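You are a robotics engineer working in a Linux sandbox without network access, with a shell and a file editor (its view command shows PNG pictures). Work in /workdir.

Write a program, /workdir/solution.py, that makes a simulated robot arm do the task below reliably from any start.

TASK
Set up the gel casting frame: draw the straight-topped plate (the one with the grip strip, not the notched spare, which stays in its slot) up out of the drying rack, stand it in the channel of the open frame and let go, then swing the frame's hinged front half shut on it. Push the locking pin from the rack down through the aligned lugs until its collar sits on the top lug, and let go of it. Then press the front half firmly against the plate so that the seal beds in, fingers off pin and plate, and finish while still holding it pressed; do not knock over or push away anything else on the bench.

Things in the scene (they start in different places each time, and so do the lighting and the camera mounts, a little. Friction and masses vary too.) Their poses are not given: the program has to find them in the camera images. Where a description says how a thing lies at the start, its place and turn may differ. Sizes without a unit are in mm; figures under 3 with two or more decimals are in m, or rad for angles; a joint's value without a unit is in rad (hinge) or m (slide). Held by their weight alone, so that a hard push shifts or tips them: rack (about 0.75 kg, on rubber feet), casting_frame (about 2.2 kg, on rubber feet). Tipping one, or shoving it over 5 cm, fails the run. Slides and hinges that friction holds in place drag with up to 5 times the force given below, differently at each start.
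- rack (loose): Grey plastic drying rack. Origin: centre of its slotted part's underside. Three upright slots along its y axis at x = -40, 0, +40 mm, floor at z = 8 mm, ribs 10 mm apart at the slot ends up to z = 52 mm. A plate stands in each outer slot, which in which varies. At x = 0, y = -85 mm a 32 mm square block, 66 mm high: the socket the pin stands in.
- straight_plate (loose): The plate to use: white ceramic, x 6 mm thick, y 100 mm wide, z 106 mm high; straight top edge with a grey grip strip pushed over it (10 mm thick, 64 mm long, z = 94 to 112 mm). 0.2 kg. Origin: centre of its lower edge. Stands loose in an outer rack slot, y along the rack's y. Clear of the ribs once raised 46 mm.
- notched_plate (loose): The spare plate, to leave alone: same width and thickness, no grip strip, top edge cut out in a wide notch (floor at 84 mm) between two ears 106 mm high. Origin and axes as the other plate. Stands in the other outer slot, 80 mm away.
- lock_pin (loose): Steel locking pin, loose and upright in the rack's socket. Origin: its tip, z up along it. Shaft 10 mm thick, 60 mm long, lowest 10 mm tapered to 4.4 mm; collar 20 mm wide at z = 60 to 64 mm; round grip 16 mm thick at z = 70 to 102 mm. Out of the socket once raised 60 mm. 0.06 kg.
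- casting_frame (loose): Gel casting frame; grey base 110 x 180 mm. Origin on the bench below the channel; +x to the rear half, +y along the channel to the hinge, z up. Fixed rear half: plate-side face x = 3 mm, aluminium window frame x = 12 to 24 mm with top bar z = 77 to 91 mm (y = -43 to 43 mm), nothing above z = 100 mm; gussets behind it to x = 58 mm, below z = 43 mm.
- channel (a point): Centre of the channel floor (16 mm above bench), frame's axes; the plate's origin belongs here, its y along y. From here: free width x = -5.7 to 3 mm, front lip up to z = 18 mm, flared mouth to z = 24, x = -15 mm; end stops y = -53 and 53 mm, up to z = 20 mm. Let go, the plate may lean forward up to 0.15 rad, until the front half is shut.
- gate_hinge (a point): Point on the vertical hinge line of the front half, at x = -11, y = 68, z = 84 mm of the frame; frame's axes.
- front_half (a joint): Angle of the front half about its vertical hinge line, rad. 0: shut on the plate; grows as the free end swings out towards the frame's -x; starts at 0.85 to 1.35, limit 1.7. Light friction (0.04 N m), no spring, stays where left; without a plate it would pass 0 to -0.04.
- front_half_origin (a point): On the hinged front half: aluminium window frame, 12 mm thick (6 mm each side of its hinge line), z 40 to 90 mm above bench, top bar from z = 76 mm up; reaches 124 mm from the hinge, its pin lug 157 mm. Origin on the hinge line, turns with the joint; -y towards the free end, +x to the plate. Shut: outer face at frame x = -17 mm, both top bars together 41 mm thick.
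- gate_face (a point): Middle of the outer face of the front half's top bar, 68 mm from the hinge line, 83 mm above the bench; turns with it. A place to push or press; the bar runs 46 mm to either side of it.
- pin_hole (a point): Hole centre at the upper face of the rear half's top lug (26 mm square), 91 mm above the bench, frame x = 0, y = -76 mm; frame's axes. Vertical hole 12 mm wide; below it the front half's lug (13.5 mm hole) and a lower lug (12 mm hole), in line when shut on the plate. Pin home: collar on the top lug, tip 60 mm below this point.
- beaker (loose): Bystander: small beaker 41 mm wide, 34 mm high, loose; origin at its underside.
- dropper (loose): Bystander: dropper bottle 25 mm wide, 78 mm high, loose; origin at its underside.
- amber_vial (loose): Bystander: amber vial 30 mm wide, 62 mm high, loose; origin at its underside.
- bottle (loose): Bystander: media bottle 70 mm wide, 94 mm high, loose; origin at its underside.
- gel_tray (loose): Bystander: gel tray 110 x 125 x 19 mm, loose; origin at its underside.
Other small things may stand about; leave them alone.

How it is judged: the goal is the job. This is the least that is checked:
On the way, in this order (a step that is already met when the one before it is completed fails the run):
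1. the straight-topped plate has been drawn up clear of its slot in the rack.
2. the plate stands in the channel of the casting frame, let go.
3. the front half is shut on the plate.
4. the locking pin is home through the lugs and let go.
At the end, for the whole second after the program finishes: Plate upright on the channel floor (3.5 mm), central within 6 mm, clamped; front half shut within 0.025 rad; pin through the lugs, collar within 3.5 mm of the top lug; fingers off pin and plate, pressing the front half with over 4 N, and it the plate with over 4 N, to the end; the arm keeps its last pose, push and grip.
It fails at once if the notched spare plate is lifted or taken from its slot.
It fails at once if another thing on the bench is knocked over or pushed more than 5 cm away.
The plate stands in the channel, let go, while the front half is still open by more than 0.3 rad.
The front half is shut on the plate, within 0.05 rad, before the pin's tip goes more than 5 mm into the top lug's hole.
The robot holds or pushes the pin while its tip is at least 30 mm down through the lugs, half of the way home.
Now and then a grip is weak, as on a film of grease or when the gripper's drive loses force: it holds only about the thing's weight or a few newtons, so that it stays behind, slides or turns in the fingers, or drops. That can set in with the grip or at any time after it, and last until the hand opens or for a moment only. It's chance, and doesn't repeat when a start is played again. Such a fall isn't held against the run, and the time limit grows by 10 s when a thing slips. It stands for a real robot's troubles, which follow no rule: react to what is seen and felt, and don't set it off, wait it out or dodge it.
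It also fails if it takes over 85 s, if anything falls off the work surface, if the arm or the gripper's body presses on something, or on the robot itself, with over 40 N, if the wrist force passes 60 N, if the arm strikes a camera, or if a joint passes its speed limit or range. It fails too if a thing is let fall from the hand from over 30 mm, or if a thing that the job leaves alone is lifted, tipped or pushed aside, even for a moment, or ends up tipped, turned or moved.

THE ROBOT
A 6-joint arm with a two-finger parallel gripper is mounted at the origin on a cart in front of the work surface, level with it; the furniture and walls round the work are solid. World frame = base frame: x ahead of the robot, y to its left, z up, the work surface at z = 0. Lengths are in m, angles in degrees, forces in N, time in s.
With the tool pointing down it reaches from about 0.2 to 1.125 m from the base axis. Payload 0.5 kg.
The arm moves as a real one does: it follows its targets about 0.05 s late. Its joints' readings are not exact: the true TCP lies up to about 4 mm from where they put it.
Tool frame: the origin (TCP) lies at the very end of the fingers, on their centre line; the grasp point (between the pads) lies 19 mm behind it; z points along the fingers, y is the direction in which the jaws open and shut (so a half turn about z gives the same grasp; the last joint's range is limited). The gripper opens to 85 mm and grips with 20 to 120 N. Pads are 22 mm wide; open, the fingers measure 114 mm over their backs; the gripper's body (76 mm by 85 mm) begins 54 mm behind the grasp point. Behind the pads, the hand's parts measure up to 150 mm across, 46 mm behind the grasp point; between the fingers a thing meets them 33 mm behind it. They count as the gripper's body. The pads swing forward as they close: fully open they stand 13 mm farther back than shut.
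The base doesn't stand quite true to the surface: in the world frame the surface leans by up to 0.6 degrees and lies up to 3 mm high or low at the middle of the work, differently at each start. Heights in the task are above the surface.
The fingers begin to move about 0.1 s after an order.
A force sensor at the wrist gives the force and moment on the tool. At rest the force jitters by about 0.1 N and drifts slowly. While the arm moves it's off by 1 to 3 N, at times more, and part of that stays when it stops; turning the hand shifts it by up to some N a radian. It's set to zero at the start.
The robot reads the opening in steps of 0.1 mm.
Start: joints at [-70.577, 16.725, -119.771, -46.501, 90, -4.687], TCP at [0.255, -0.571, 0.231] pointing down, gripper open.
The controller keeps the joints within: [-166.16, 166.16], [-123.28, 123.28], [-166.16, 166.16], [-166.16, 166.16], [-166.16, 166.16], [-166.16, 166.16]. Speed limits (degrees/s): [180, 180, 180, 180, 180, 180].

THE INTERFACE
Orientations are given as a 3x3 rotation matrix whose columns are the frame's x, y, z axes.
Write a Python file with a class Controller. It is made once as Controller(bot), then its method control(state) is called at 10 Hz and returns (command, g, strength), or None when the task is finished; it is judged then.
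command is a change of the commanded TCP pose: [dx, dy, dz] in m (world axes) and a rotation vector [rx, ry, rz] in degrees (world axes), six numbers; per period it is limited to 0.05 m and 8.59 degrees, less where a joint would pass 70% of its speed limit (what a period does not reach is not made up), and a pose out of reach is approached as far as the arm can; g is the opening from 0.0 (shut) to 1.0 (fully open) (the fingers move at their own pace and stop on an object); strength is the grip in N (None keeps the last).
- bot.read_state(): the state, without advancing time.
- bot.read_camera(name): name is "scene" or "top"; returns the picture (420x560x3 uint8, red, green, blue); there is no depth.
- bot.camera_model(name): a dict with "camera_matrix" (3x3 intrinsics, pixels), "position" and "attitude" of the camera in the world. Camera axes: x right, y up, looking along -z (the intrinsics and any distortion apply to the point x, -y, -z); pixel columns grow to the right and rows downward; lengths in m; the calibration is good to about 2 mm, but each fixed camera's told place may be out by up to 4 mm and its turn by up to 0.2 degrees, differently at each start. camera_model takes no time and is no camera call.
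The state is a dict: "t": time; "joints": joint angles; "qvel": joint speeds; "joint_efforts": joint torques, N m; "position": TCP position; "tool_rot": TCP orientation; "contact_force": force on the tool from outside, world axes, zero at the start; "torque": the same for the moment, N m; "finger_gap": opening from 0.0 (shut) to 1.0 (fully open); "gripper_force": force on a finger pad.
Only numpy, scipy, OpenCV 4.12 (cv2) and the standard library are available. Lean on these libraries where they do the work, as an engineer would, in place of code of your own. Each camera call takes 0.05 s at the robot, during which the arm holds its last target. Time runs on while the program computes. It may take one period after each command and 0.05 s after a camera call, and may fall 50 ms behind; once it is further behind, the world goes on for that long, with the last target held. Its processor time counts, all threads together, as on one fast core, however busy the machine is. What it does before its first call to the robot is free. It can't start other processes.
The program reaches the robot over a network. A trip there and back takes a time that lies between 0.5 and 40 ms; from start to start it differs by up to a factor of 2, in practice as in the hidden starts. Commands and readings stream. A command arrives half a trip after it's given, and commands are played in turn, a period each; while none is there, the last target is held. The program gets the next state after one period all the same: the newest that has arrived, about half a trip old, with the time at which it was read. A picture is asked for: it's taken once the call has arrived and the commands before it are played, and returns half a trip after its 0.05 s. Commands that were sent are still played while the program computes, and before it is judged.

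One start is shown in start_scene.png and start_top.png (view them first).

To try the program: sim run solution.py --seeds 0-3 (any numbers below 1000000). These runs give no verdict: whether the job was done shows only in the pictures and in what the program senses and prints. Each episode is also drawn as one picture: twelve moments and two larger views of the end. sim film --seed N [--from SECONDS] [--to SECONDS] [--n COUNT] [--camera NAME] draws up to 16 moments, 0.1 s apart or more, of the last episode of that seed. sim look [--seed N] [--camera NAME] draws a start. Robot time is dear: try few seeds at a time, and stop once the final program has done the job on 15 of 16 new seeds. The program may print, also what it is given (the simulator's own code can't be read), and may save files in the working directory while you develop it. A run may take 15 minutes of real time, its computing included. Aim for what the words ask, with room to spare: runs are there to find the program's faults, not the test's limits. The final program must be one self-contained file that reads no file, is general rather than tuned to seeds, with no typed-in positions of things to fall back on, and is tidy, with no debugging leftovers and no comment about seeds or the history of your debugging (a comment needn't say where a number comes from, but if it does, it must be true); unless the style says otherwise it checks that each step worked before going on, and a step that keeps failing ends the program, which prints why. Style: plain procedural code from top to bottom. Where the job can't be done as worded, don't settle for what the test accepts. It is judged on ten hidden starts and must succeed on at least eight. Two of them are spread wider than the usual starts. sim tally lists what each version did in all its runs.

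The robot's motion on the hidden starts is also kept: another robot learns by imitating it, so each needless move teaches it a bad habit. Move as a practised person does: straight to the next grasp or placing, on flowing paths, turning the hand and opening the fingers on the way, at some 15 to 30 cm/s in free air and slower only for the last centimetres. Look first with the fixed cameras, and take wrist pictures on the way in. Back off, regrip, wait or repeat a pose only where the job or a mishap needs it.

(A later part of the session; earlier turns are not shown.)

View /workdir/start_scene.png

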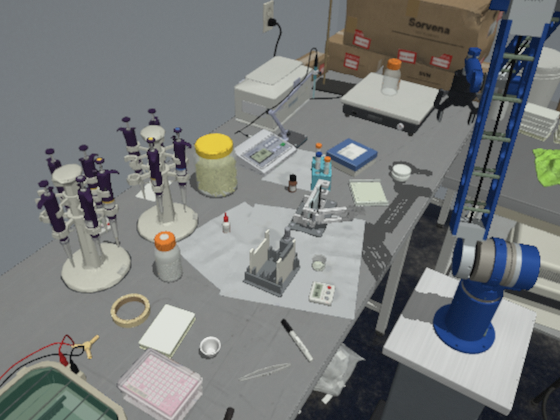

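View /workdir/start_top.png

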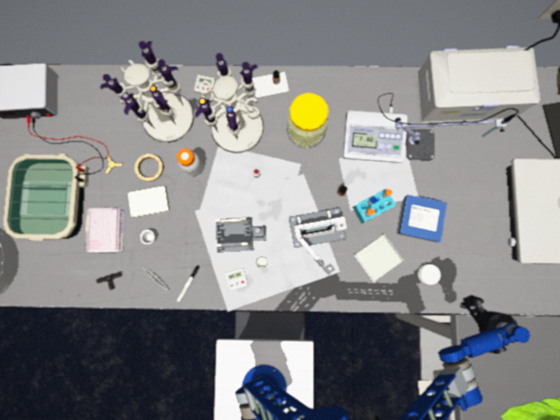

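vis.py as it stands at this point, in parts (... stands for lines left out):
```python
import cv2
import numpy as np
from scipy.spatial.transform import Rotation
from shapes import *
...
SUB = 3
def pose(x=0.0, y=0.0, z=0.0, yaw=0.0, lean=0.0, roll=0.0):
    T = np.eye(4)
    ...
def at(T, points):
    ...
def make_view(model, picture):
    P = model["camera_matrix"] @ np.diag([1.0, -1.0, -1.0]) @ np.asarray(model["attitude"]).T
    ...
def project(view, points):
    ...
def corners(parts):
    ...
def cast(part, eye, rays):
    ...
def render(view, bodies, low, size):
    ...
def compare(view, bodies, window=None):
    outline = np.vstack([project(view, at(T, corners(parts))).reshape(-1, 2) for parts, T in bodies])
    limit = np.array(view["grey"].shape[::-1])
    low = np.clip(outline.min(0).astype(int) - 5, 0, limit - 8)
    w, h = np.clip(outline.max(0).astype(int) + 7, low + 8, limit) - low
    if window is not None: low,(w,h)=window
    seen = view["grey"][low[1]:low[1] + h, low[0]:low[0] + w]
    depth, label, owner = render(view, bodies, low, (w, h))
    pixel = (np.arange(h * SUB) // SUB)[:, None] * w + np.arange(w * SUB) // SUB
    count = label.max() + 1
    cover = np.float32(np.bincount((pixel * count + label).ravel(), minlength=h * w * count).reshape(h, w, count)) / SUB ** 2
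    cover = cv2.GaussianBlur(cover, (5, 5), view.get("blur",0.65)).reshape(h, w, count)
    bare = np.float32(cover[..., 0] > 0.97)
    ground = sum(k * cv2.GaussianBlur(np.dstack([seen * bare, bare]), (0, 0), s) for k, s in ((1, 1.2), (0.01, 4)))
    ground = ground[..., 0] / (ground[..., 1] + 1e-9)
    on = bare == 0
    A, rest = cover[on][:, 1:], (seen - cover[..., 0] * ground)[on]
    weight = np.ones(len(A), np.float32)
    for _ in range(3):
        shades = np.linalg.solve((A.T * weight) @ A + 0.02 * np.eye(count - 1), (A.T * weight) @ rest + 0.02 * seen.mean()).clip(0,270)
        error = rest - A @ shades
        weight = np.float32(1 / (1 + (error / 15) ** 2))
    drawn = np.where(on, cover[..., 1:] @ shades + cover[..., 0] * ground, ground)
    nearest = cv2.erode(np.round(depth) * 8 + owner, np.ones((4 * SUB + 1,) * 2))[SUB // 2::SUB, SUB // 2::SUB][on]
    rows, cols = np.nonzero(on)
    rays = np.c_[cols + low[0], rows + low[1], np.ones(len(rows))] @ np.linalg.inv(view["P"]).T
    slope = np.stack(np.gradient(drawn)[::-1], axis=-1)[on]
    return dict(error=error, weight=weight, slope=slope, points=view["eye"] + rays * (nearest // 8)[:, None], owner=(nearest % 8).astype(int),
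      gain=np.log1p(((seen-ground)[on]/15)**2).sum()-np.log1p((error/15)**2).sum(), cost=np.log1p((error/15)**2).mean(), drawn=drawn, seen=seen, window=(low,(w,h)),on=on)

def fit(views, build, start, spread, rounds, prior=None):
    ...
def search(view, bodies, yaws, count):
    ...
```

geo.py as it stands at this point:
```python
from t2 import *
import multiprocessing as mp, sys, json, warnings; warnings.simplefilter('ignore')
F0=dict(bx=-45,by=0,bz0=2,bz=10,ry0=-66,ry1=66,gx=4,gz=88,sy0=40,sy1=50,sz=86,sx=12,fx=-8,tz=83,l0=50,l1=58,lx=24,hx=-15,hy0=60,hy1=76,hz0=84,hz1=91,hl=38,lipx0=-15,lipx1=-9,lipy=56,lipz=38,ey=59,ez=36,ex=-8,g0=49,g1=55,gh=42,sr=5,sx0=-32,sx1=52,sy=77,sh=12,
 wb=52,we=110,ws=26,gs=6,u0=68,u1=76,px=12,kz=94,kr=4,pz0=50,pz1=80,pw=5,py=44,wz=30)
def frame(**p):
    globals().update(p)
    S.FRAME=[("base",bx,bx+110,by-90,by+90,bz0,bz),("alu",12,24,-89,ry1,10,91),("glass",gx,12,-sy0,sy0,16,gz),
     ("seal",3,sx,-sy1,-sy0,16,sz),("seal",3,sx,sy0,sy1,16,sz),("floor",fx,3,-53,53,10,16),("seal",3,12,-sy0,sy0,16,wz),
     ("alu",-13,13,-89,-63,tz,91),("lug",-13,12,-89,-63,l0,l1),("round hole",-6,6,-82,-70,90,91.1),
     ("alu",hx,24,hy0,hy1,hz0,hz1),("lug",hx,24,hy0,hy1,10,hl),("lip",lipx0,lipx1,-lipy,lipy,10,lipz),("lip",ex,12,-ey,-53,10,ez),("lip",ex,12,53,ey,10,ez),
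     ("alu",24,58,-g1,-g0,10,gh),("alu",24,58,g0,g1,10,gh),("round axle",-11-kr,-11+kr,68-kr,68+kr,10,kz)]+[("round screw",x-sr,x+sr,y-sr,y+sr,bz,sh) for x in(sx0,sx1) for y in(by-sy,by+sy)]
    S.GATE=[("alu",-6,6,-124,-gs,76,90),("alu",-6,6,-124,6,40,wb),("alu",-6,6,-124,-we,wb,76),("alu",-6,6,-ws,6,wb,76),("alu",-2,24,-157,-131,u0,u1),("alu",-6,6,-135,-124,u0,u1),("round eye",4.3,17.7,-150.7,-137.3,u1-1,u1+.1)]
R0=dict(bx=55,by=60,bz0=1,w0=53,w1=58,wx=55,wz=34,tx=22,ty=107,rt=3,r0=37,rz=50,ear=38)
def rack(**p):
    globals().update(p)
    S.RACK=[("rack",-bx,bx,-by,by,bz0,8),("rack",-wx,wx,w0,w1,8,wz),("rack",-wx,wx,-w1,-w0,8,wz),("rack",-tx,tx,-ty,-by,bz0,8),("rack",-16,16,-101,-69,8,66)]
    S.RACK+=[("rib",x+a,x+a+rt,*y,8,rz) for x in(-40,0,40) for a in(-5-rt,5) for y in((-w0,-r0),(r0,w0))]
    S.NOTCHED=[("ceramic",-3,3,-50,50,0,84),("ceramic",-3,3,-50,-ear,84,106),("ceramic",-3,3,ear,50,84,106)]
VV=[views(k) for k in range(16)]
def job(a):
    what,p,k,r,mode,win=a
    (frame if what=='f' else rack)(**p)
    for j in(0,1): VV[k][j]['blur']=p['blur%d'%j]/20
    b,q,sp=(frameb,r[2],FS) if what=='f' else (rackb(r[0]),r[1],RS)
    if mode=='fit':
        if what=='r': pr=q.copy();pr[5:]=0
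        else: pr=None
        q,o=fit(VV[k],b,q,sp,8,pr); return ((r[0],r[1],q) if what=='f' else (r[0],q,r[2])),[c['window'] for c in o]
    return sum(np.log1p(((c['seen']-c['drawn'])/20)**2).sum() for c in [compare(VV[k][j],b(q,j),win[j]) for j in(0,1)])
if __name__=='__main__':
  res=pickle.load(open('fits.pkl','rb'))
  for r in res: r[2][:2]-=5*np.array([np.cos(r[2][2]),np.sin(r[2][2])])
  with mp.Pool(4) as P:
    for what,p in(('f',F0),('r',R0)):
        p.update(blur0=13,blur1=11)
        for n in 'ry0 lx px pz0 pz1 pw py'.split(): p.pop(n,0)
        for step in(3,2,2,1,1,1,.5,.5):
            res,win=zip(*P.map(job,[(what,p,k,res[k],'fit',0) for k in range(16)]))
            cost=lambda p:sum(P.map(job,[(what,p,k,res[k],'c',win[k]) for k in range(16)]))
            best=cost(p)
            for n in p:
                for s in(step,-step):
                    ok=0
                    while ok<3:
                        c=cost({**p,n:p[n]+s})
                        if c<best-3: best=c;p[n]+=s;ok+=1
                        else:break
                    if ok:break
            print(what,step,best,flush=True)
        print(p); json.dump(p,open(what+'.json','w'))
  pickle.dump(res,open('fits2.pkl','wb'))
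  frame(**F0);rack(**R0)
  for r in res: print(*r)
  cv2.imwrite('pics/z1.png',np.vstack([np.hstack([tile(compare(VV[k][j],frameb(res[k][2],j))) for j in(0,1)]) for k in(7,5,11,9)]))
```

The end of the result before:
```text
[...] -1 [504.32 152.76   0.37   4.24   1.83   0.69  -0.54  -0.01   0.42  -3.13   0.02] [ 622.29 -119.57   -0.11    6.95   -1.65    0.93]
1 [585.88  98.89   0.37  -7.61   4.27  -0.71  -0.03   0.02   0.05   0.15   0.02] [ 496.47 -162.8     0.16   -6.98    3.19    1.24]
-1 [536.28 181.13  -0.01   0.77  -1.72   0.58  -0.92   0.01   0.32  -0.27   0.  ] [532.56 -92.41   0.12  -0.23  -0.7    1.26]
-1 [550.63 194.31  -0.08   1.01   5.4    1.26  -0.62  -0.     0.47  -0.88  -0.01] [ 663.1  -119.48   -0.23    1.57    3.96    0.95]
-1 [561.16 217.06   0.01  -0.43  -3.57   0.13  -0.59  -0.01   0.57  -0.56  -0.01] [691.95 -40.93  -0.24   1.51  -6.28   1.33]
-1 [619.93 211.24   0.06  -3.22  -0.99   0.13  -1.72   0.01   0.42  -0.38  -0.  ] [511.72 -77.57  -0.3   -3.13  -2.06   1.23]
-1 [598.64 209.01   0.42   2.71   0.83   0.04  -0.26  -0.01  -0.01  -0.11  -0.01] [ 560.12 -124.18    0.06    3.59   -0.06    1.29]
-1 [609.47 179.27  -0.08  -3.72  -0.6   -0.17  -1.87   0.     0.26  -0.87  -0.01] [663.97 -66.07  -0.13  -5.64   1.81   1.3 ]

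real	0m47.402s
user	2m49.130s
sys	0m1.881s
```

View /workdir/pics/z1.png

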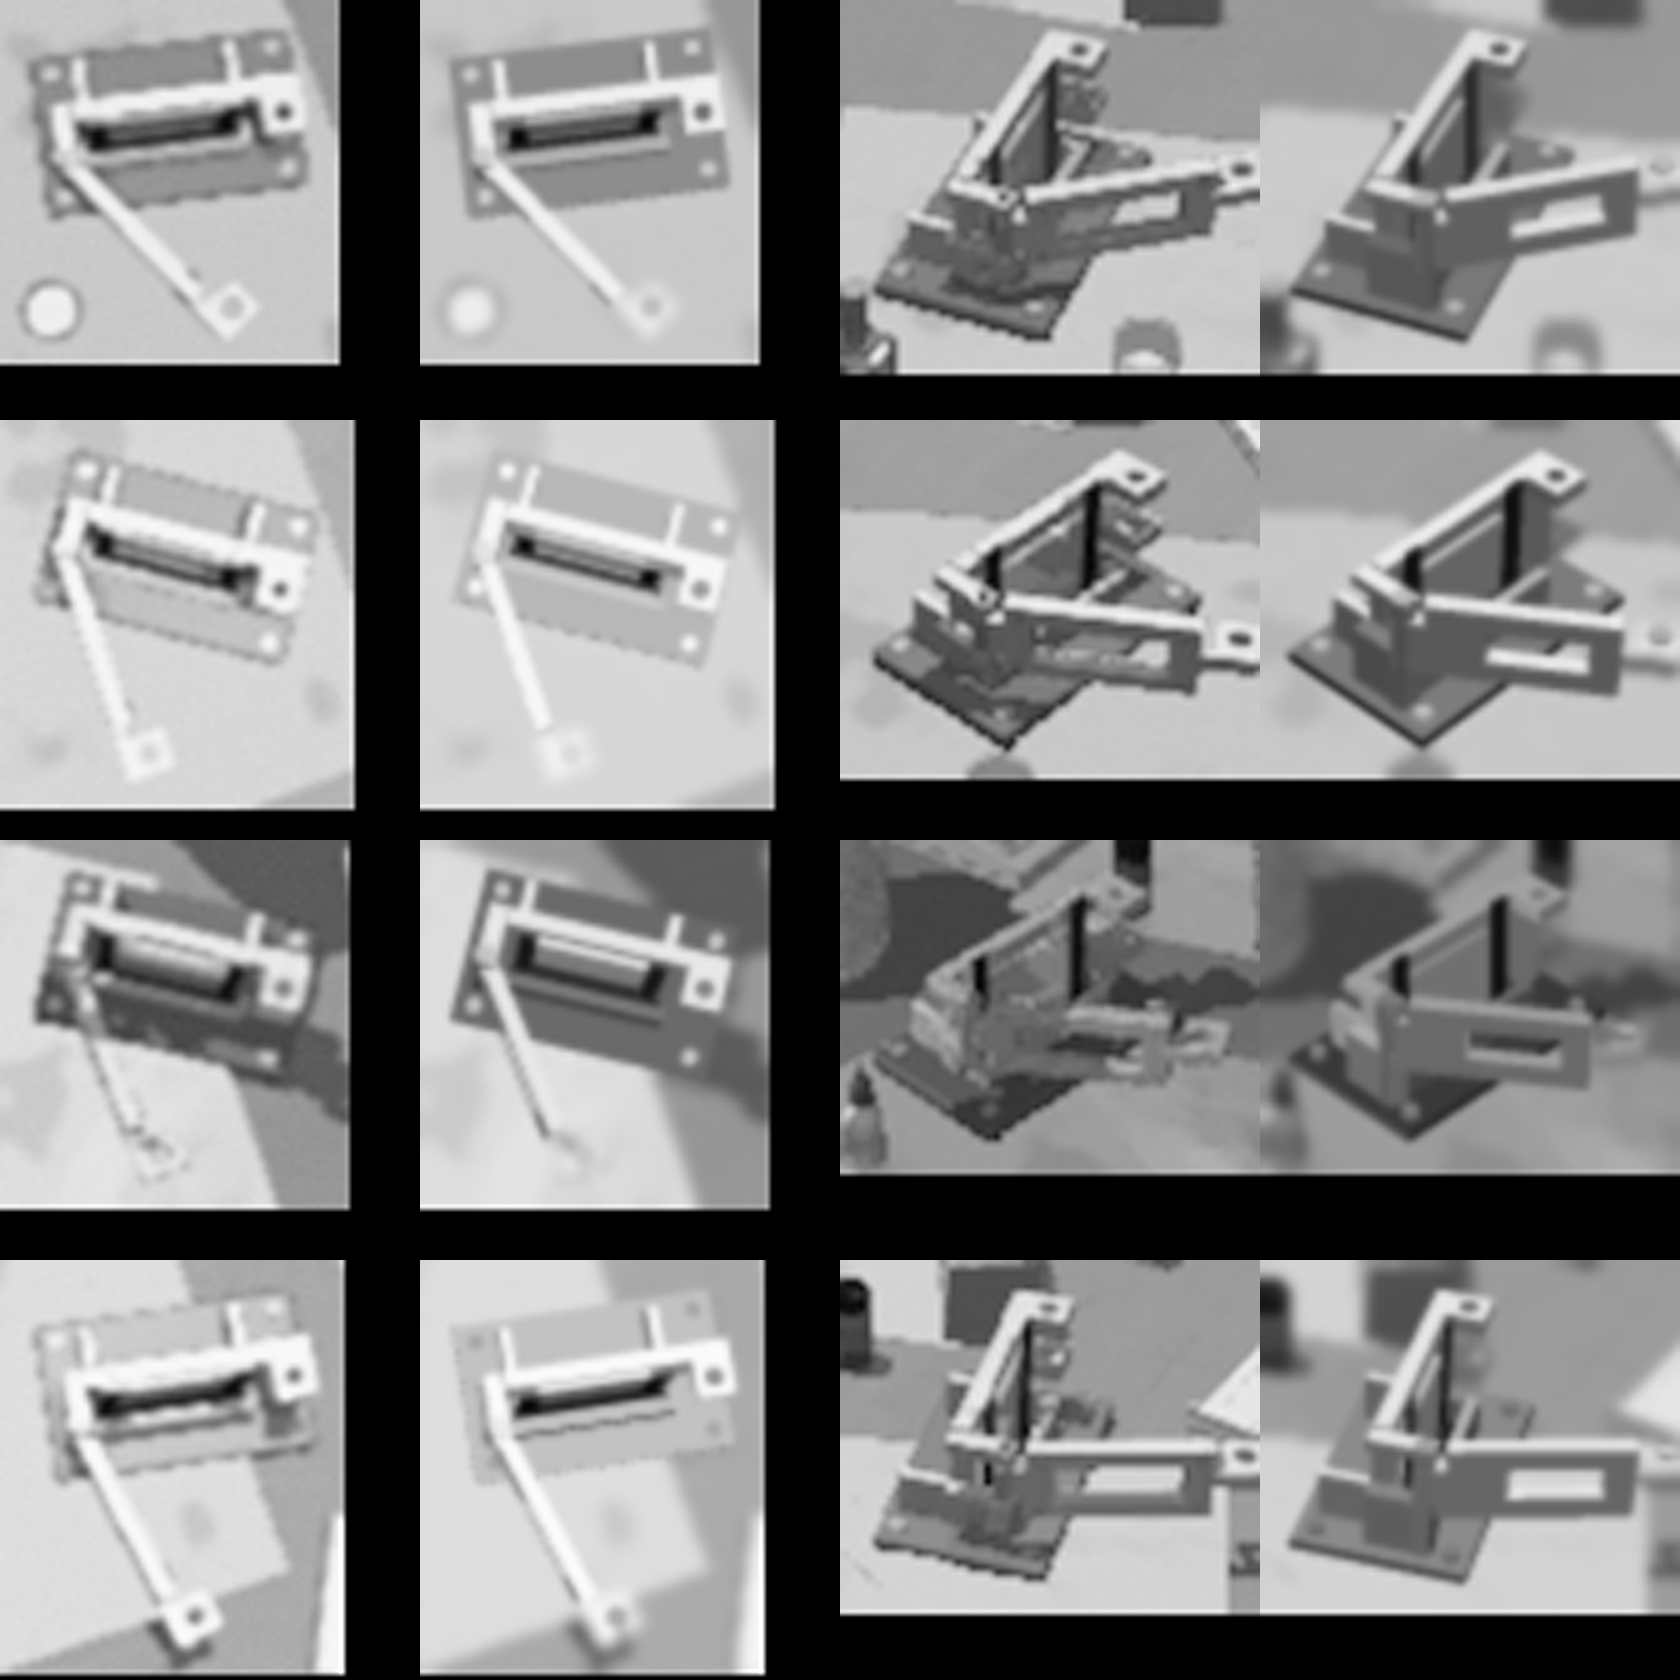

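```bash
cd /workdir; python3 - <<'E'
s=open('vis.py').read()
s=s.replace("low,(w,h)=window","low,(w,h),mask=window").replace("    ground = sum(k","    if window is not None: bare*=1-cv2.dilate(np.uint8(mask),cv2.getStructuringElement(cv2.MORPH_CROSS,(3,3)))\n    ground = sum(k").replace("window=(low,(w,h))","window=(low,(w,h),on)")
open('vis.py','w').write(s)
s=open('geo.py').read()
s=s.replace("res=pickle.load(open('fits.pkl','rb'))","res=pickle.load(open('fits2.pkl','rb'));F0.update(json.load(open('f.json')));R0.update(json.load(open('r.json')));F0.update(l0=52,l1=60,u0=66,u1=76,ws=28,sh=13,sz=96,ey=58,kr=3,kz=92,ry0=-89,ux=0,gx1=12,hy2=60,hy3=73,fx=-6)")
s=s.replace("  for r in res: r[2][:2]-=5*np.array([np.cos(r[2][2]),np.sin(r[2][2])])\n","").replace("'ry0 lx","'lx").replace('12,24,-89,ry1','12,24,ry0,ry1').replace("-2,24,-157","-2+ux,24+ux,-157").replace("4.3,17.7","4.3+ux,17.7+ux").replace('"lug",hx,24,hy0,hy1','"lug",hx,24,hy2,hy3')
open('geo.py','w').write(s)
E
time python3 geo.py
```

View /workdir/pics/z1.png

```text
f 3 29851.761378606294
f 2 29472.700032407374
f 2 29292.950559926674
f 1 29166.795121564945
f 1 29170.516497746656
f 1 29176.45106422165
f 0.5 29102.90185013565
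f 0.5 29089.938426303463
{'bx': -42.5, 'by': -6, 'bz0': 5, 'bz': 11, 'ry0': -89, 'ry1': 59.5, 'gx': 6.5, 'gz': 78.5, 'sy0': 37.5, 'sy1': 49, 'sz': 100.5, 'sx': 6, 'fx': -1.5, 'tz': 79, 'l0': 45, 'l1': 54, 'hx': -16.5, 'hy0': 60, 'hy1': 73, 'hz0': 76, 'hz1': 89.5, 'hl': 49.5, 'lipx0': -15, 'lipx1': -6.5, 'lipy': 56.5, 'lipz': 36, 'ey': 52.5, 'ez': 36, 'ex': -8, 'g0': 47, 'g1': 54.5, 'gh': 42, 'sr': 5.5, 'sx0': -30, 'sx1': 54, 'sy': 76, 'sh': 17, 'wb': 56.0, 'we': 105.5, 'ws': 49, 'gs': 12.5, 'u0': 59, 'u1': 71.5, 'kz': 98, 'kr': 3, 'wz': 21.5, 'blur0': 15, 'blur1': 12, 'ux': 0, 'gx1': 12, 'hy2': 58.5, 'hy3': 73}
r 3 18770.000853699366
r 2 18761.919823330176
r 2 18763.86645553855
r 1 18721.19928455819
r 1 18766.677263001766
r 1 18765.333649146265
r 0.5 18732.75919321697
r 0.5 18760.424957495474
{'bx': 56.5, 'by': 63.0, 'bz0': 2.5, 'w0': 53.5, 'w1': 57.5, 'wx': 55, 'wz': 38, 'tx': 24.5, 'ty': 108.0, 'rt': 4.5, 'r0': 37, 'rz': 52, 'ear': 34.5, 'blur0': 15.5, 'blur1': 11.5}
1 [504.24  67.37  -0.1   -8.12  -1.05   0.77  -0.94  -0.    -0.11  -1.77   0.01] [ 597.31 -160.78    0.07  -10.54    0.96    0.92]
-1 [588.28 126.33   0.47   3.42   0.76  -1.18   1.61   0.02  -1.47   0.6    0.02] [ 652.98 -164.84   -0.09    3.14    2.76    0.98]
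1 [562.49 142.74  -0.04  -6.06   8.8   -0.75   0.66   0.     0.03  -0.7   -0.  ] [ 685.7  -131.36   -0.27   -8.09   12.05    1.11]
1 [470.36 139.73   0.25   2.43   5.48   0.77  -0.58  -0.02   0.54  -0.02  -0.01] [ 511.85 -119.77   -0.22    2.77    3.97    1.34]
-1 [617.83  61.24  -0.05   7.03  -2.33  -1.75   0.07   0.03  -0.83   0.2    0.02] [ 547.99 -155.19   -0.21    8.23   -5.58    1.32]
1 [636.09 162.17   0.07   5.91   0.88   0.66  -0.29  -0.01   0.98  -1.57  -0.01] [499.93 -77.93  -0.28   6.22   0.28   0.98]
1 [646.78  73.18   0.13   5.92  -1.97  -0.14  -0.15   0.02  -0.35  -0.08   0.02] [ 648.2  -159.14   -0.13    5.33   -1.59    0.91]
-1 [550.48 204.16   0.04  -3.43   0.33  -0.53  -1.     0.01   0.02  -0.94   0.  ] [549.18 -67.6    0.11  -5.75   1.77   0.93]
-1 [504.3  152.88   0.37   4.27   1.64   0.71  -0.45  -0.01   0.4   -3.48   0.02] [ 622.25 -119.56   -0.11    6.98   -1.9     0.93]
1 [585.82  98.78   0.37  -7.6    4.36  -0.69   0.     0.02   0.05   0.1    0.02] [ 496.34 -162.65    0.16   -6.84    3.03    1.24]
-1 [536.15 181.33  -0.01   0.8   -1.77   0.55  -1.1    0.01   0.32  -0.41   0.  ] [532.67 -92.55   0.12  -0.31  -0.84   1.27]
-1 [550.59 194.59  -0.08   0.96   5.24   1.33  -0.82  -0.     0.53  -0.98  -0.01] [ 663.32 -119.5    -0.23    1.54    4.12    0.95]
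-1 [561.12 217.2    0.01  -0.42  -3.71   0.22  -0.57  -0.01   0.58  -0.6   -0.01] [691.9  -41.04  -0.24   1.45  -6.33   1.34]
-1 [619.88 211.33   0.06  -3.22  -1.06   0.19  -1.75   0.01   0.43  -0.38   0.  ] [511.77 -77.55  -0.3   -3.21  -2.21   1.23]
-1 [598.52 209.13   0.42   2.81   0.68   0.09  -0.24  -0.01   0.04  -0.18  -0.01] [ 560.26 -124.29    0.06    3.52   -0.17    1.3 ]
-1 [609.41 179.29  -0.08  -3.73  -0.53  -0.1   -1.98   0.     0.34  -1.01  -0.01] [664.02 -66.23  -0.13  -5.61   1.84   1.3 ]

real	0m46.837s
user	2m45.889s
sys	0m2.047s
```

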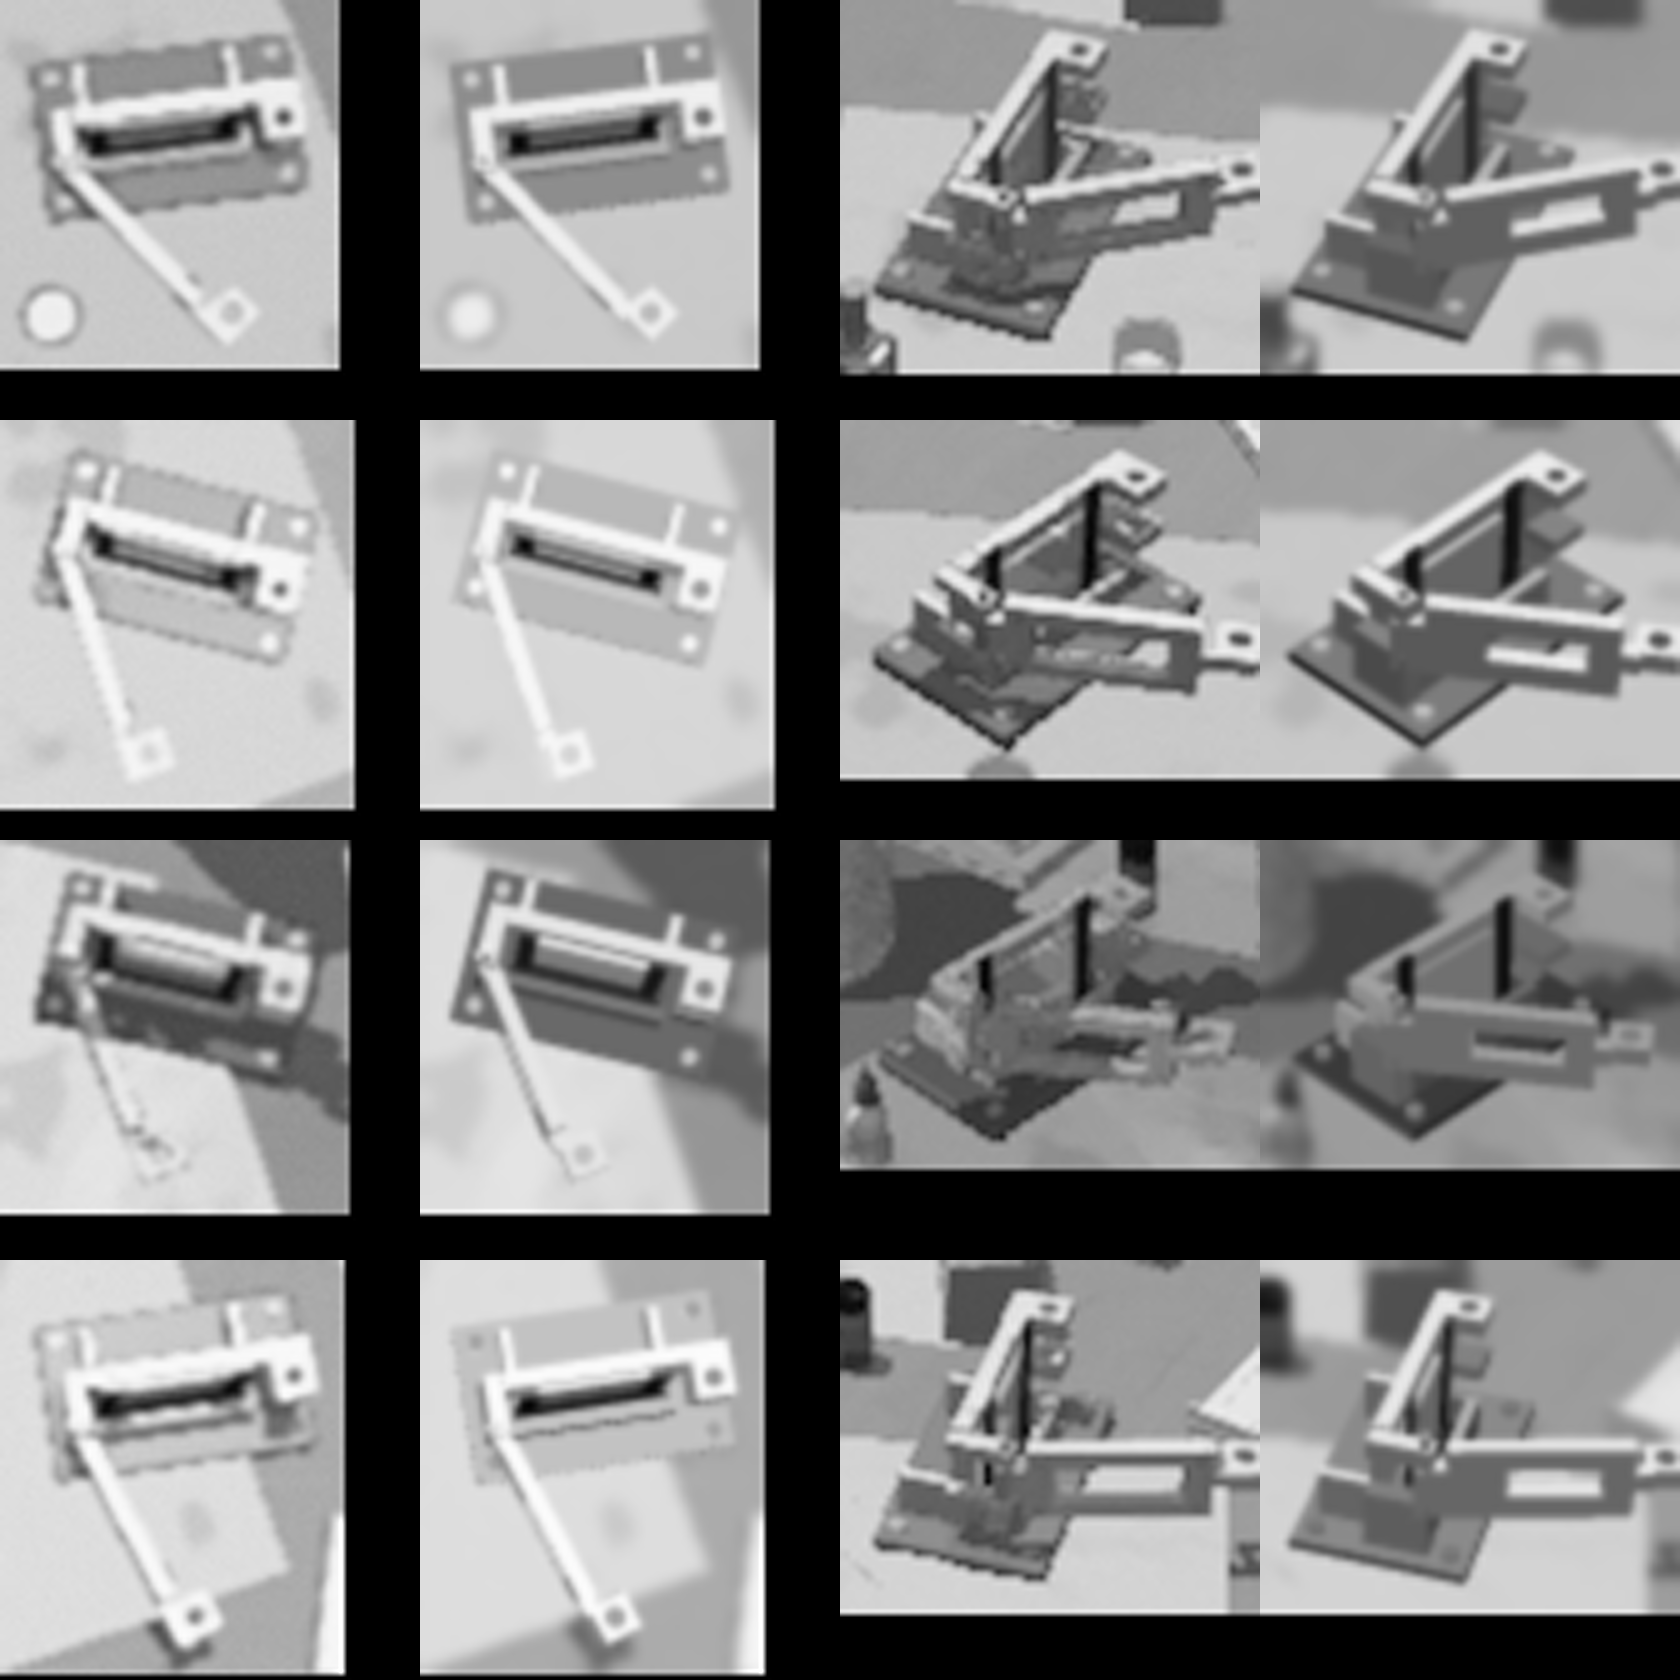

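```bash
cd /workdir; cat > shapes.py <<'E'
RACK = [("rack", -56.5, 56.5, -63, 63, 2, 8), ("rack", -24.5, 24.5, -108, -63, 2, 8), ("rack", -16, 16, -101, -69, 8, 66),
        ("rack", -55, 55, 53.5, 57.5, 8, 38), ("rack", -55, 55, -57.5, -53.5, 8, 38)]
RACK += [("rib", x + a, x + a + 4.5, y, y + 16.5, 8, 52) for x in (-40, 0, 40) for a in (-9.5, 5) for y in (-53.5, 37)]
PLATE = [("ceramic", -3, 3, -50, 50, 0, 106), ("strip", -5, 5, -32, 32, 94, 112)]
SPARE = [("ceramic", -3, 3, -50, 50, 0, 84), ("ceramic", -3, 3, -50, -34.5, 84, 106), ("ceramic", -3, 3, 34.5, 50, 84, 106)]
PIN = [("round steel", -r, r, -r, r, z0, z1) for r, z0, z1 in ((3, 0, 6), (5, 6, 60), (10, 60, 64), (6, 64, 70), (8, 70, 102))]
FRAME = [("base", -42.5, 67.5, -96, 84, 5, 11), ("alu", 12, 24, -89, 60, 10, 91), ("glass", 6.5, 12, -37.5, 37.5, 16, 78.5),
         ("seal", 3, 6, -49, -37.5, 16, 100), ("seal", 3, 6, 37.5, 49, 16, 100), ("seal", 3, 12, -37.5, 37.5, 16, 22),
         ("floor", -1.5, 3, -53, 53, 10, 16), ("lip", -15, -6.5, -56.5, 56.5, 10, 36),
         ("alu", -13, 13, -89, -63, 79, 91), ("lug", -13, 12, -89, -63, 45, 54), ("round hole", -6, 6, -82, -70, 90, 91.1),
         ("alu", -16.5, 24, 60, 73, 76, 89.5), ("lug", -16.5, 24, 58.5, 73, 10, 49.5), ("round axle", -14, -8, 65, 71, 10, 98),
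         ("alu", 24, 58, -54.5, -47, 10, 42), ("alu", 24, 58, 47, 54.5, 10, 42)]
FRAME += [("round screw", x - 5.5, x + 5.5, y - 5.5, y + 5.5, 11, 17) for x in (-30, 54) for y in (-82, 70)]
GATE = [("alu", -6, 6, -124, -12.5, 76, 90), ("alu", -6, 6, -124, 6, 40, 56), ("alu", -6, 6, -124, -105.5, 56, 76),
        ("alu", -6, 6, -45, 6, 56, 76), ("alu", -2, 24, -157, -131, 59, 71.5), ("alu", -6, 6, -135, -124, 59, 71.5),
        ("round eye", 4.3, 17.7, -150.7, -137.3, 70, 71.6)]
E
cat > log.py <<'E'

import pickle as _pk, os as _os, builtins as _b
_C=Controller
class _Bot:
    def __init__(s,b,L): s.b=b; s.L=L
    def read_state(s): return s.b.read_state()
    def camera_model(s,n): return s.b.camera_model(n)
    def read_camera(s,n):
        im=s.b.read_camera(n); s.L['pics'].append((len(s.L['st']),n,im)); return im
def note(*a):
    with np.printoptions(precision=2,suppress=True,linewidth=200):
        _b.print('%.1f'%_T[0],*[round(float(x),2) if isinstance(x,(float,np.floating)) else x for x in a])
_T=[0]
class Controller(_C):
    def __init__(s,bot):
        s.L={'pics':[],'st':[],'m':{n:bot.camera_model(n) for n in('top','scene')}}
        _C.__init__(s,_Bot(bot,s.L))
    def control(s,st):
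        _T[0]=st['t']
        try: r=_C.control(s,st)
        except Exception:
            import traceback; _b.print(traceback.format_exc()); r=None
        g=s.job;names=[]
        while g is not None and hasattr(g,'gi_code'): names.append(g.gi_code.co_name); g=g.gi_yieldfrom
        s.L['st'].append((st,s.arm.target.copy(),r,'/'.join(names[1:-1])))
        if r is None or len(s.L['st'])%100==0:
            if not hasattr(s,'fn'): s.fn='logs/r%03d.pkl'%len(_os.listdir('logs'))
            _pk.dump(s.L,open(s.fn,'wb'))
            if r is None:_b.print(s.fn)
        return r
E
mkdir -p logs; cat > mot.py <<'E'

from types import SimpleNamespace
TURN = 220.0
def hand(arm):
    R = arm.state["tool_rot"]
    yaw = np.arctan2(-R[1, 1], -R[0, 1])
    return np.r_[1000 * arm.state["position"], yaw]
def step(arm, target):
    change, arm.target = target - arm.target, np.array(target)
    arm.state = yield [*change[:3] / 1000, 0, 0, np.degrees(change[3])], arm.opening / 85, arm.strength
def wait(arm,n):
    for _ in range(n): yield from step(arm,arm.target)
def travel(arm, points, speed=280, end_speed=0, blend=40):
    scale = np.array([1, 1, 1, TURN])
    P = np.array([arm.target, *points]) * scale
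    knots, u = [P[:1]], np.linspace(0, 1, 12)[:, None]
    for a, b, c in zip(P, P[1:], P[2:]):
        a, c = (b + (p - b) * min(0.5, blend / (np.linalg.norm(p - b) + 1e-9)) for p in (a, c))
        knots.append((1 - u) ** 2 * a + 2 * u * (1 - u) * b + u ** 2 * c)
    knots = np.vstack(knots + [P[-1:]])
    way = np.r_[0, np.cumsum(np.linalg.norm(np.diff(knots, axis=0), axis=1))]
    s=v=0
    while s < way[-1]:
        v = min(speed, v + 80, max(np.sqrt(end_speed ** 2 + 1200 * (way[-1] - s)+900)-30,end_speed,10))
        s += v / 10
        yield from step(arm, np.array([np.interp(s, way, k) for k in knots.T]) / scale)
def feel(arm,d,dist,speed,lim):
    yield from wait(arm,3)
    z=arm.state['contact_force'];d=np.array(d,float)
    for _ in range(int(dist/speed*10)):
        yield from step(arm,arm.target+np.r_[d*speed/10,0])
        if -(arm.state['contact_force']-z)@d>lim: break
    yield from wait(arm,4)
def job(bot,arm):
    def snap():
        yield from wait(arm,2); bot.read_camera('scene');bot.read_camera('top')
    V=[make_view(bot.camera_model(n),bot.read_camera(n)) for n in('top','scene')]
    import pickle
    s,q,p=pickle.load(open('fits2.pkl','rb'))[0]
    R=pose(q[0]+q[3]/2,q[1]+q[4]/2,0,q[2]);F=pose(p[0]+p[3]/2,p[1]+p[4]/2,0,p[2])
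    r=lambda *x:np.r_[at(R,x),q[2]]; f=lambda *x:np.r_[at(F,x),p[2]]
    inF=lambda:at(np.linalg.inv(F),hand(arm)[:3])
    arm.opening=36
    yield from travel(arm,[r(40*s,q[6],170),r(40*s,q[6],135)]); yield from snap()
    yield from travel(arm,[r(40*s,q[6],91)]); yield from snap()
    arm.opening=0; yield from wait(arm,10); yield from snap()
    yield from travel(arm,[r(40*s,q[6],150)],60)
    yield from travel(arm,[r(40*s,q[6],220),f(-7,0,220),f(-7,0,195)]); yield from snap()
    yield from travel(arm,[f(-7,0,135)],60); yield from snap()
    yield from feel(arm,F[:3,0],18,8,3); note('rear',inF())
    F[:3,3]+=F[:3,0]*(inF()[0]-.5)
    yield from travel(arm,[f(-1.3,0,135)])
    yield from feel(arm,[0,0,-1],45,15,6); note('floor',inF())
    if inF()[2]>108: return
    arm.opening=36; yield from wait(arm,6)
    def g(a,z,gap=0): return np.r_[at(F@pose(-11,68,0,-a),[-17-gap,-95,z]),p[2]+np.pi/2-a]
    yield from travel(arm,[f(-1,0,150)]); arm.opening=0
    yield from travel(arm,[g(p[5]+.2,150),g(p[5]+.2,76)]); yield from snap()
    yield from travel(arm,[g(a,76) for a in np.linspace(p[5],.08,10)],150)
    yield from feel(arm,F[:3,0],18,8,6); note('gate',inF()); yield from snap()
    pin=lambda z:np.r_[at(R,[0,-85,z])+F[:3,3]-[p[0]+p[3]/2,p[1]+p[4]/2,0],p[2]]
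    yield from travel(arm,[g(.2,80),g(.2,160)]);arm.opening=40
    yield from travel(arm,[pin(160),pin(77)]);yield from snap()
    arm.opening=0; yield from wait(arm,10)
    yield from travel(arm,[pin(140)],60)
    yield from travel(arm,[pin(215),f(0,-76,215),f(0,-76,172)]);yield from snap()
    yield from feel(arm,[0,0,-1],80,20,7); note('pin',inF())
    if inF()[2]>112: return
    arm.opening=65; yield from wait(arm,6)
    yield from travel(arm,[f(0,-76,150),f(3.5,0,150),f(3.5,0,78)]);yield from snap()
    arm.opening=0;arm.strength=30; yield from wait(arm,12);yield from snap()
class Controller:
    def __init__(self, bot):
        self.arm=SimpleNamespace(state=bot.read_state(),opening=85,strength=60)
        self.arm.target=hand(self.arm)
        self.job=job(bot,self.arm);self.go=False
    def control(self,state):
        try:
            r=self.job.send(state if self.go else None);self.go=True;return r
        except StopIteration: return None
E
cat > show.py <<'E'
import pickle,sys,numpy as np
L=pickle.load(open('logs/r%03d.pkl'%int(sys.argv[1]),'rb'));a,b=map(float,sys.argv[2:4]);n=int(sys.argv[4]) if len(sys.argv)>4 else 1
f=lambda v,p=1:' '.join('%.*f'%(p,x) for x in v)
for st,tg,r,nm in L['st'][::n]:
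    if a<=st['t']<=b: print('%.1f'%st['t'],f(tg[:3]),'|',f(st['position']*1000-tg[:3]),'|F',f(st['contact_force']),'|M',f(st['torque'],2),'|g %.1f %.0f'%(st['finger_gap']*85,st['gripper_force']),nm.split('/')[-1])
E
(cat shapes.py; grep -v 'from shapes' vis.py; cat mot.py log.py) > exp.py; time sim run exp.py --seeds 0-0; python3 show.py 0 0 60 2
```

```text
seed 0: ran (15.4 s)
  peaks (forces smoothed over 0.04 s; joint_speed as a share of its limit): {'wrist_N': 15.76, 'joint_speed': 0.24}
  printed:
    11.8 rear [  4.29  -0.83 135.71]
    14.1 floor [  0.95  -1.2  116.81]
    logs/r000.pkl
seed 0 drawn, picture: /workdir/pics/film_17_0.png
1 run
0.0 258.3 -562.6 229.5 | -3.2 -7.2 0.7 |F 0.0 0.0 0.0 |M -0.00 -0.00 0.00 |g 85.0 0 travel
0.3 274.5 -526.7 226.1 | -13.8 -35.1 3.9 |F -0.6 -0.5 0.7 |M -0.07 0.01 -0.00 |g 74.0 0 travel
0.5 297.1 -476.5 221.3 | -18.0 -43.2 4.1 |F -0.4 0.3 -0.1 |M -0.02 0.00 -0.00 |g 45.1 0 travel
0.7 319.7 -426.3 216.5 | -17.5 -42.5 4.4 |F -0.8 -0.6 0.4 |M -0.00 -0.01 0.00 |g 36.0 0 travel
0.9 342.3 -376.1 211.8 | -17.2 -42.5 4.6 |F 0.5 -0.8 -1.0 |M -0.01 -0.03 -0.00 |g 36.0 0 travel
1.1 365.0 -326.0 207.0 | -17.0 -42.4 4.7 |F 1.1 0.1 -0.1 |M -0.01 -0.03 0.00 |g 36.0 0 travel
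1.3 387.6 -275.8 202.2 | -16.7 -42.4 4.8 |F -0.4 0.0 -0.7 |M -0.01 -0.04 -0.00 |g 36.0 0 travel
1.5 410.2 -225.6 197.4 | -16.5 -42.3 4.9 |F 2.1 -0.1 -0.5 |M -0.00 -0.05 -0.01 |g 36.0 0 travel
1.7 432.9 -175.4 192.6 | -16.2 -42.2 5.9 |F 2.3 -0.2 -0.4 |M -0.01 -0.06 -0.01 |g 36.0 0 travel
1.9 455.5 -125.2 187.8 | -15.7 -42.3 9.7 |F 2.5 -1.3 0.5 |M -0.02 -0.07 -0.00 |g 36.0 0 travel
2.1 478.1 -75.0 183.1 | -19.4 -40.6 7.5 |F 1.8 -0.6 0.1 |M -0.02 -0.05 -0.00 |g 36.0 0 travel
2.3 500.7 -24.8 178.3 | -19.8 -40.7 7.4 |F 1.9 -0.0 1.1 |M -0.02 -0.08 -0.00 |g 36.0 0 travel
2.5 523.4 25.4 173.5 | -19.7 -41.0 7.6 |F 1.5 -1.9 -1.0 |M -0.04 -0.08 -0.01 |g 36.0 0 travel
2.7 539.6 61.3 157.1 | -13.2 -27.9 18.9 |F 2.5 -0.4 -0.9 |M -0.03 -0.09 0.00 |g 36.0 0 travel
2.9 539.9 62.1 136.0 | 0.5 -0.9 21.2 |F 2.7 -1.0 -0.8 |M 0.01 -0.07 0.00 |g 36.0 0 travel
3.1 539.9 62.1 135.0 | 1.8 -0.5 4.7 |F 3.0 -0.8 -0.6 |M -0.03 -0.07 -0.01 |g 36.0 0 wait
3.3 539.9 62.1 127.0 | 1.2 -0.5 10.8 |F 2.9 -1.4 -0.1 |M -0.04 -0.09 0.00 |g 36.0 0 travel
3.6 539.9 62.1 98.2 | 1.6 -0.5 25.1 |F 2.4 -1.5 -0.4 |M -0.05 -0.10 -0.00 |g 36.0 0 travel
3.8 539.9 62.1 91.0 | -0.4 -0.6 4.3 |F 3.2 -1.5 -0.5 |M -0.03 -0.09 0.00 |g 36.0 0 travel
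4.0 539.9 62.1 91.0 | -0.2 -0.6 -0.1 |F 2.5 -1.1 0.0 |M -0.03 -0.09 -0.00 |g 36.0 0 wait
4.3 539.9 62.1 91.0 | -0.2 -0.6 -0.1 |F 2.6 -1.2 -0.0 |M -0.03 -0.09 -0.00 |g 36.0 0 wait
4.5 539.9 62.1 91.0 | 0.0 -0.6 0.1 |F 7.7 -1.5 -3.4 |M -0.27 -1.70 0.24 |g 9.4 47 wait
4.7 539.9 62.1 91.0 | 0.4 -0.6 0.3 |F 5.2 -1.5 -2.1 |M -0.11 -0.72 0.11 |g 9.1 59 wait
4.9 539.9 62.1 91.0 | 0.4 -0.6 0.3 |F 5.3 -1.5 -2.1 |M -0.10 -0.70 0.13 |g 9.1 59 wait
5.1 539.9 62.1 91.0 | 0.4 -0.6 0.3 |F 5.7 -1.2 -1.5 |M -0.06 -0.81 0.14 |g 9.1 59 wait
5.3 539.9 62.1 91.0 | 0.2 -0.6 0.6 |F 6.2 -1.7 -2.9 |M -0.10 -0.91 0.15 |g 9.1 59 wait
5.7 539.9 62.1 103.0 | -0.6 -0.7 -9.4 |F 6.4 -1.4 -3.6 |M -0.08 -0.91 0.14 |g 9.1 59 travel
5.9 539.9 62.1 115.0 | -2.1 -0.7 -9.1 |F 5.2 -1.8 -2.8 |M -0.08 -0.69 0.10 |g 9.1 59 travel
6.1 539.9 62.1 127.0 | -1.7 -0.7 -8.8 |F 3.5 -1.2 -2.4 |M -0.04 -0.22 0.02 |g 9.1 58 travel
6.3 539.9 62.1 139.0 | -0.9 -0.6 -8.6 |F 2.1 -1.6 -2.1 |M -0.03 -0.10 -0.00 |g 9.1 58 travel
6.5 539.9 62.1 150.0 | -0.2 -0.6 -7.3 |F 2.6 -1.4 -2.5 |M -0.03 -0.09 0.01 |g 9.1 58 travel
6.7 539.9 62.1 174.0 | -0.2 -0.6 -19.7 |F 3.5 -1.2 -2.7 |M -0.04 -0.09 0.00 |g 9.1 58 travel
6.9 543.9 42.3 217.1 | -5.1 18.9 -34.0 |F 3.2 -1.7 -2.2 |M -0.04 -0.09 0.00 |g 9.1 58 travel
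7.1 554.8 -11.6 220.0 | -7.3 44.5 2.7 |F 2.6 -0.5 0.6 |M 0.05 -0.13 0.01 |g 9.1 58 travel
7.3 565.8 -65.9 220.0 | -8.4 43.7 7.6 |F 2.1 0.0 -2.4 |M -0.02 -0.07 -0.00 |g 9.1 58 travel
7.5 576.8 -120.1 220.0 | -8.4 43.5 8.2 |F 2.0 0.6 -1.9 |M -0.02 -0.07 0.01 |g 9.1 58 travel
7.7 584.7 -158.9 212.2 | -5.3 29.5 16.0 |F 1.5 -1.3 -2.0 |M -0.04 -0.09 -0.00 |g 9.1 58 travel
7.9 585.1 -160.8 195.0 | 1.1 0.0 21.6 |F 1.5 -1.1 -1.6 |M -0.09 0.04 0.00 |g 9.1 58 travel
8.1 585.1 -160.8 195.0 | 1.8 -1.1 4.1 |F 1.9 -0.3 -3.1 |M -0.01 -0.05 0.01 |g 9.1 58 wait
8.4 585.1 -160.8 183.0 | 1.4 -0.9 12.3 |F 1.9 -1.3 -1.3 |M -0.04 -0.09 0.01 |g 9.1 58 travel
8.6 585.1 -160.8 171.0 | 0.2 -0.5 10.3 |F 2.0 -0.9 -2.6 |M -0.02 -0.06 -0.00 |g 9.1 58 travel
8.8 585.1 -160.8 159.0 | 0.3 -0.5 10.1 |F 2.9 -0.8 -2.0 |M -0.02 -0.07 -0.00 |g 9.1 58 travel
9.0 585.1 -160.8 147.0 | 0.4 -0.5 10.2 |F 1.8 -1.3 -1.4 |M -0.03 -0.08 -0.00 |g 9.1 58 travel
9.2 585.1 -160.8 135.0 | 0.4 -0.5 10.3 |F 1.9 -0.8 -2.0 |M -0.02 -0.08 -0.01 |g 9.1 58 travel
9.4 585.1 -160.8 135.0 | -0.2 -0.3 -0.1 |F 1.9 -0.5 -2.7 |M -0.01 -0.06 -0.00 |g 9.1 58 wait
9.7 585.1 -160.8 135.0 | -0.1 -0.4 -0.1 |F 2.0 -0.6 -2.1 |M -0.02 -0.06 0.00 |g 9.1 58 wait
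9.9 585.9 -160.7 135.0 | -0.9 -0.4 -0.1 |F 1.9 -0.8 -2.1 |M -0.03 -0.08 0.00 |g 9.1 58 feel
10.1 587.5 -160.6 135.0 | -2.6 -0.6 -0.1 |F 1.9 -0.7 -1.9 |M -0.02 -0.08 -0.01 |g 9.1 58 feel
10.3 589.0 -160.5 135.0 | -2.5 -1.3 1.0 |F 1.9 -1.0 -1.9 |M -0.02 -0.07 -0.01 |g 9.1 58 feel
10.5 590.6 -160.4 135.0 | -1.4 -2.4 2.6 |F 1.9 -0.8 -2.2 |M -0.02 -0.07 -0.00 |g 9.1 58 feel
10.7 592.2 -160.3 135.0 | -1.5 -3.1 2.0 |F 2.1 -0.8 -1.8 |M -0.04 -0.05 -0.01 |g 9.1 58 feel
10.9 593.8 -160.2 135.0 | -1.3 -2.0 1.3 |F 2.0 -0.8 -1.9 |M -0.02 -0.05 0.01 |g 9.1 58 feel
11.1 595.4 -160.1 135.0 | -1.0 -1.1 1.1 |F 1.9 -0.9 -2.2 |M -0.03 -0.06 -0.01 |g 9.1 58 feel
11.3 597.0 -160.0 135.0 | -1.4 -0.8 0.9 |F -0.2 -1.4 -1.2 |M -0.12 0.40 0.07 |g 9.1 58 feel
11.5 597.0 -160.0 135.0 | -0.7 -0.9 0.7 |F -2.5 -1.5 0.4 |M -0.12 0.98 0.19 |g 9.1 58 wait
11.7 597.0 -160.0 135.0 | -0.7 -0.9 0.7 |F -2.7 -1.6 0.6 |M -0.13 1.01 0.19 |g 9.1 59 wait
11.9 594.5 -160.1 135.0 | 1.8 -0.7 0.7 |F -2.8 -1.1 -0.7 |M -0.04 1.10 0.22 |g 9.1 58 wait
12.1 594.5 -160.1 135.0 | 1.9 -0.7 0.7 |F -3.2 -0.5 -1.4 |M 0.02 1.17 0.22 |g 9.1 58 wait
12.3 594.5 -160.1 132.0 | 1.9 -0.7 3.7 |F -3.4 -0.6 -1.6 |M 0.04 1.18 0.23 |g 9.1 58 feel
12.5 594.5 -160.1 129.0 | 2.2 -0.9 5.8 |F -5.9 -0.8 3.0 |M 0.08 1.75 0.33 |g 9.1 59 feel
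12.7 594.5 -160.1 126.0 | 2.2 -0.9 6.0 |F -5.9 -1.6 2.8 |M -0.01 1.74 0.33 |g 9.1 59 feel
12.9 594.5 -160.1 123.0 | 2.2 -0.9 6.0 |F -5.9 -1.6 2.8 |M -0.02 1.73 0.33 |g 9.1 59 feel
13.1 594.5 -160.1 120.0 | 2.2 -0.9 5.9 |F -5.6 -1.2 2.7 |M -0.01 1.70 0.33 |g 9.1 59 feel
13.3 594.5 -160.1 117.0 | 2.1 -0.9 5.9 |F -5.8 -1.5 2.6 |M -0.02 1.71 0.32 |g 9.1 59 feel
13.5 594.5 -160.1 114.0 | 2.1 -0.9 5.9 |F -6.3 -1.2 2.7 |M -0.01 1.71 0.33 |g 9.1 59 feel
13.7 594.5 -160.1 112.5 | 2.2 -1.0 4.6 |F -8.7 -1.5 7.9 |M 0.01 2.30 0.33 |g 9.1 60 wait
13.9 594.5 -160.1 112.5 | 2.3 -1.1 4.3 |F -10.1 -2.0 9.8 |M 0.01 2.60 0.32 |g 9.1 60 wait
14.1 594.5 -160.1 112.5 | 2.3 -1.0 4.3 |F -10.2 -2.0 9.8 |M -0.00 2.60 0.32 |g 9.1 60 

real	0m21.739s
user	0m0.017s
sys	0m0.008s
```

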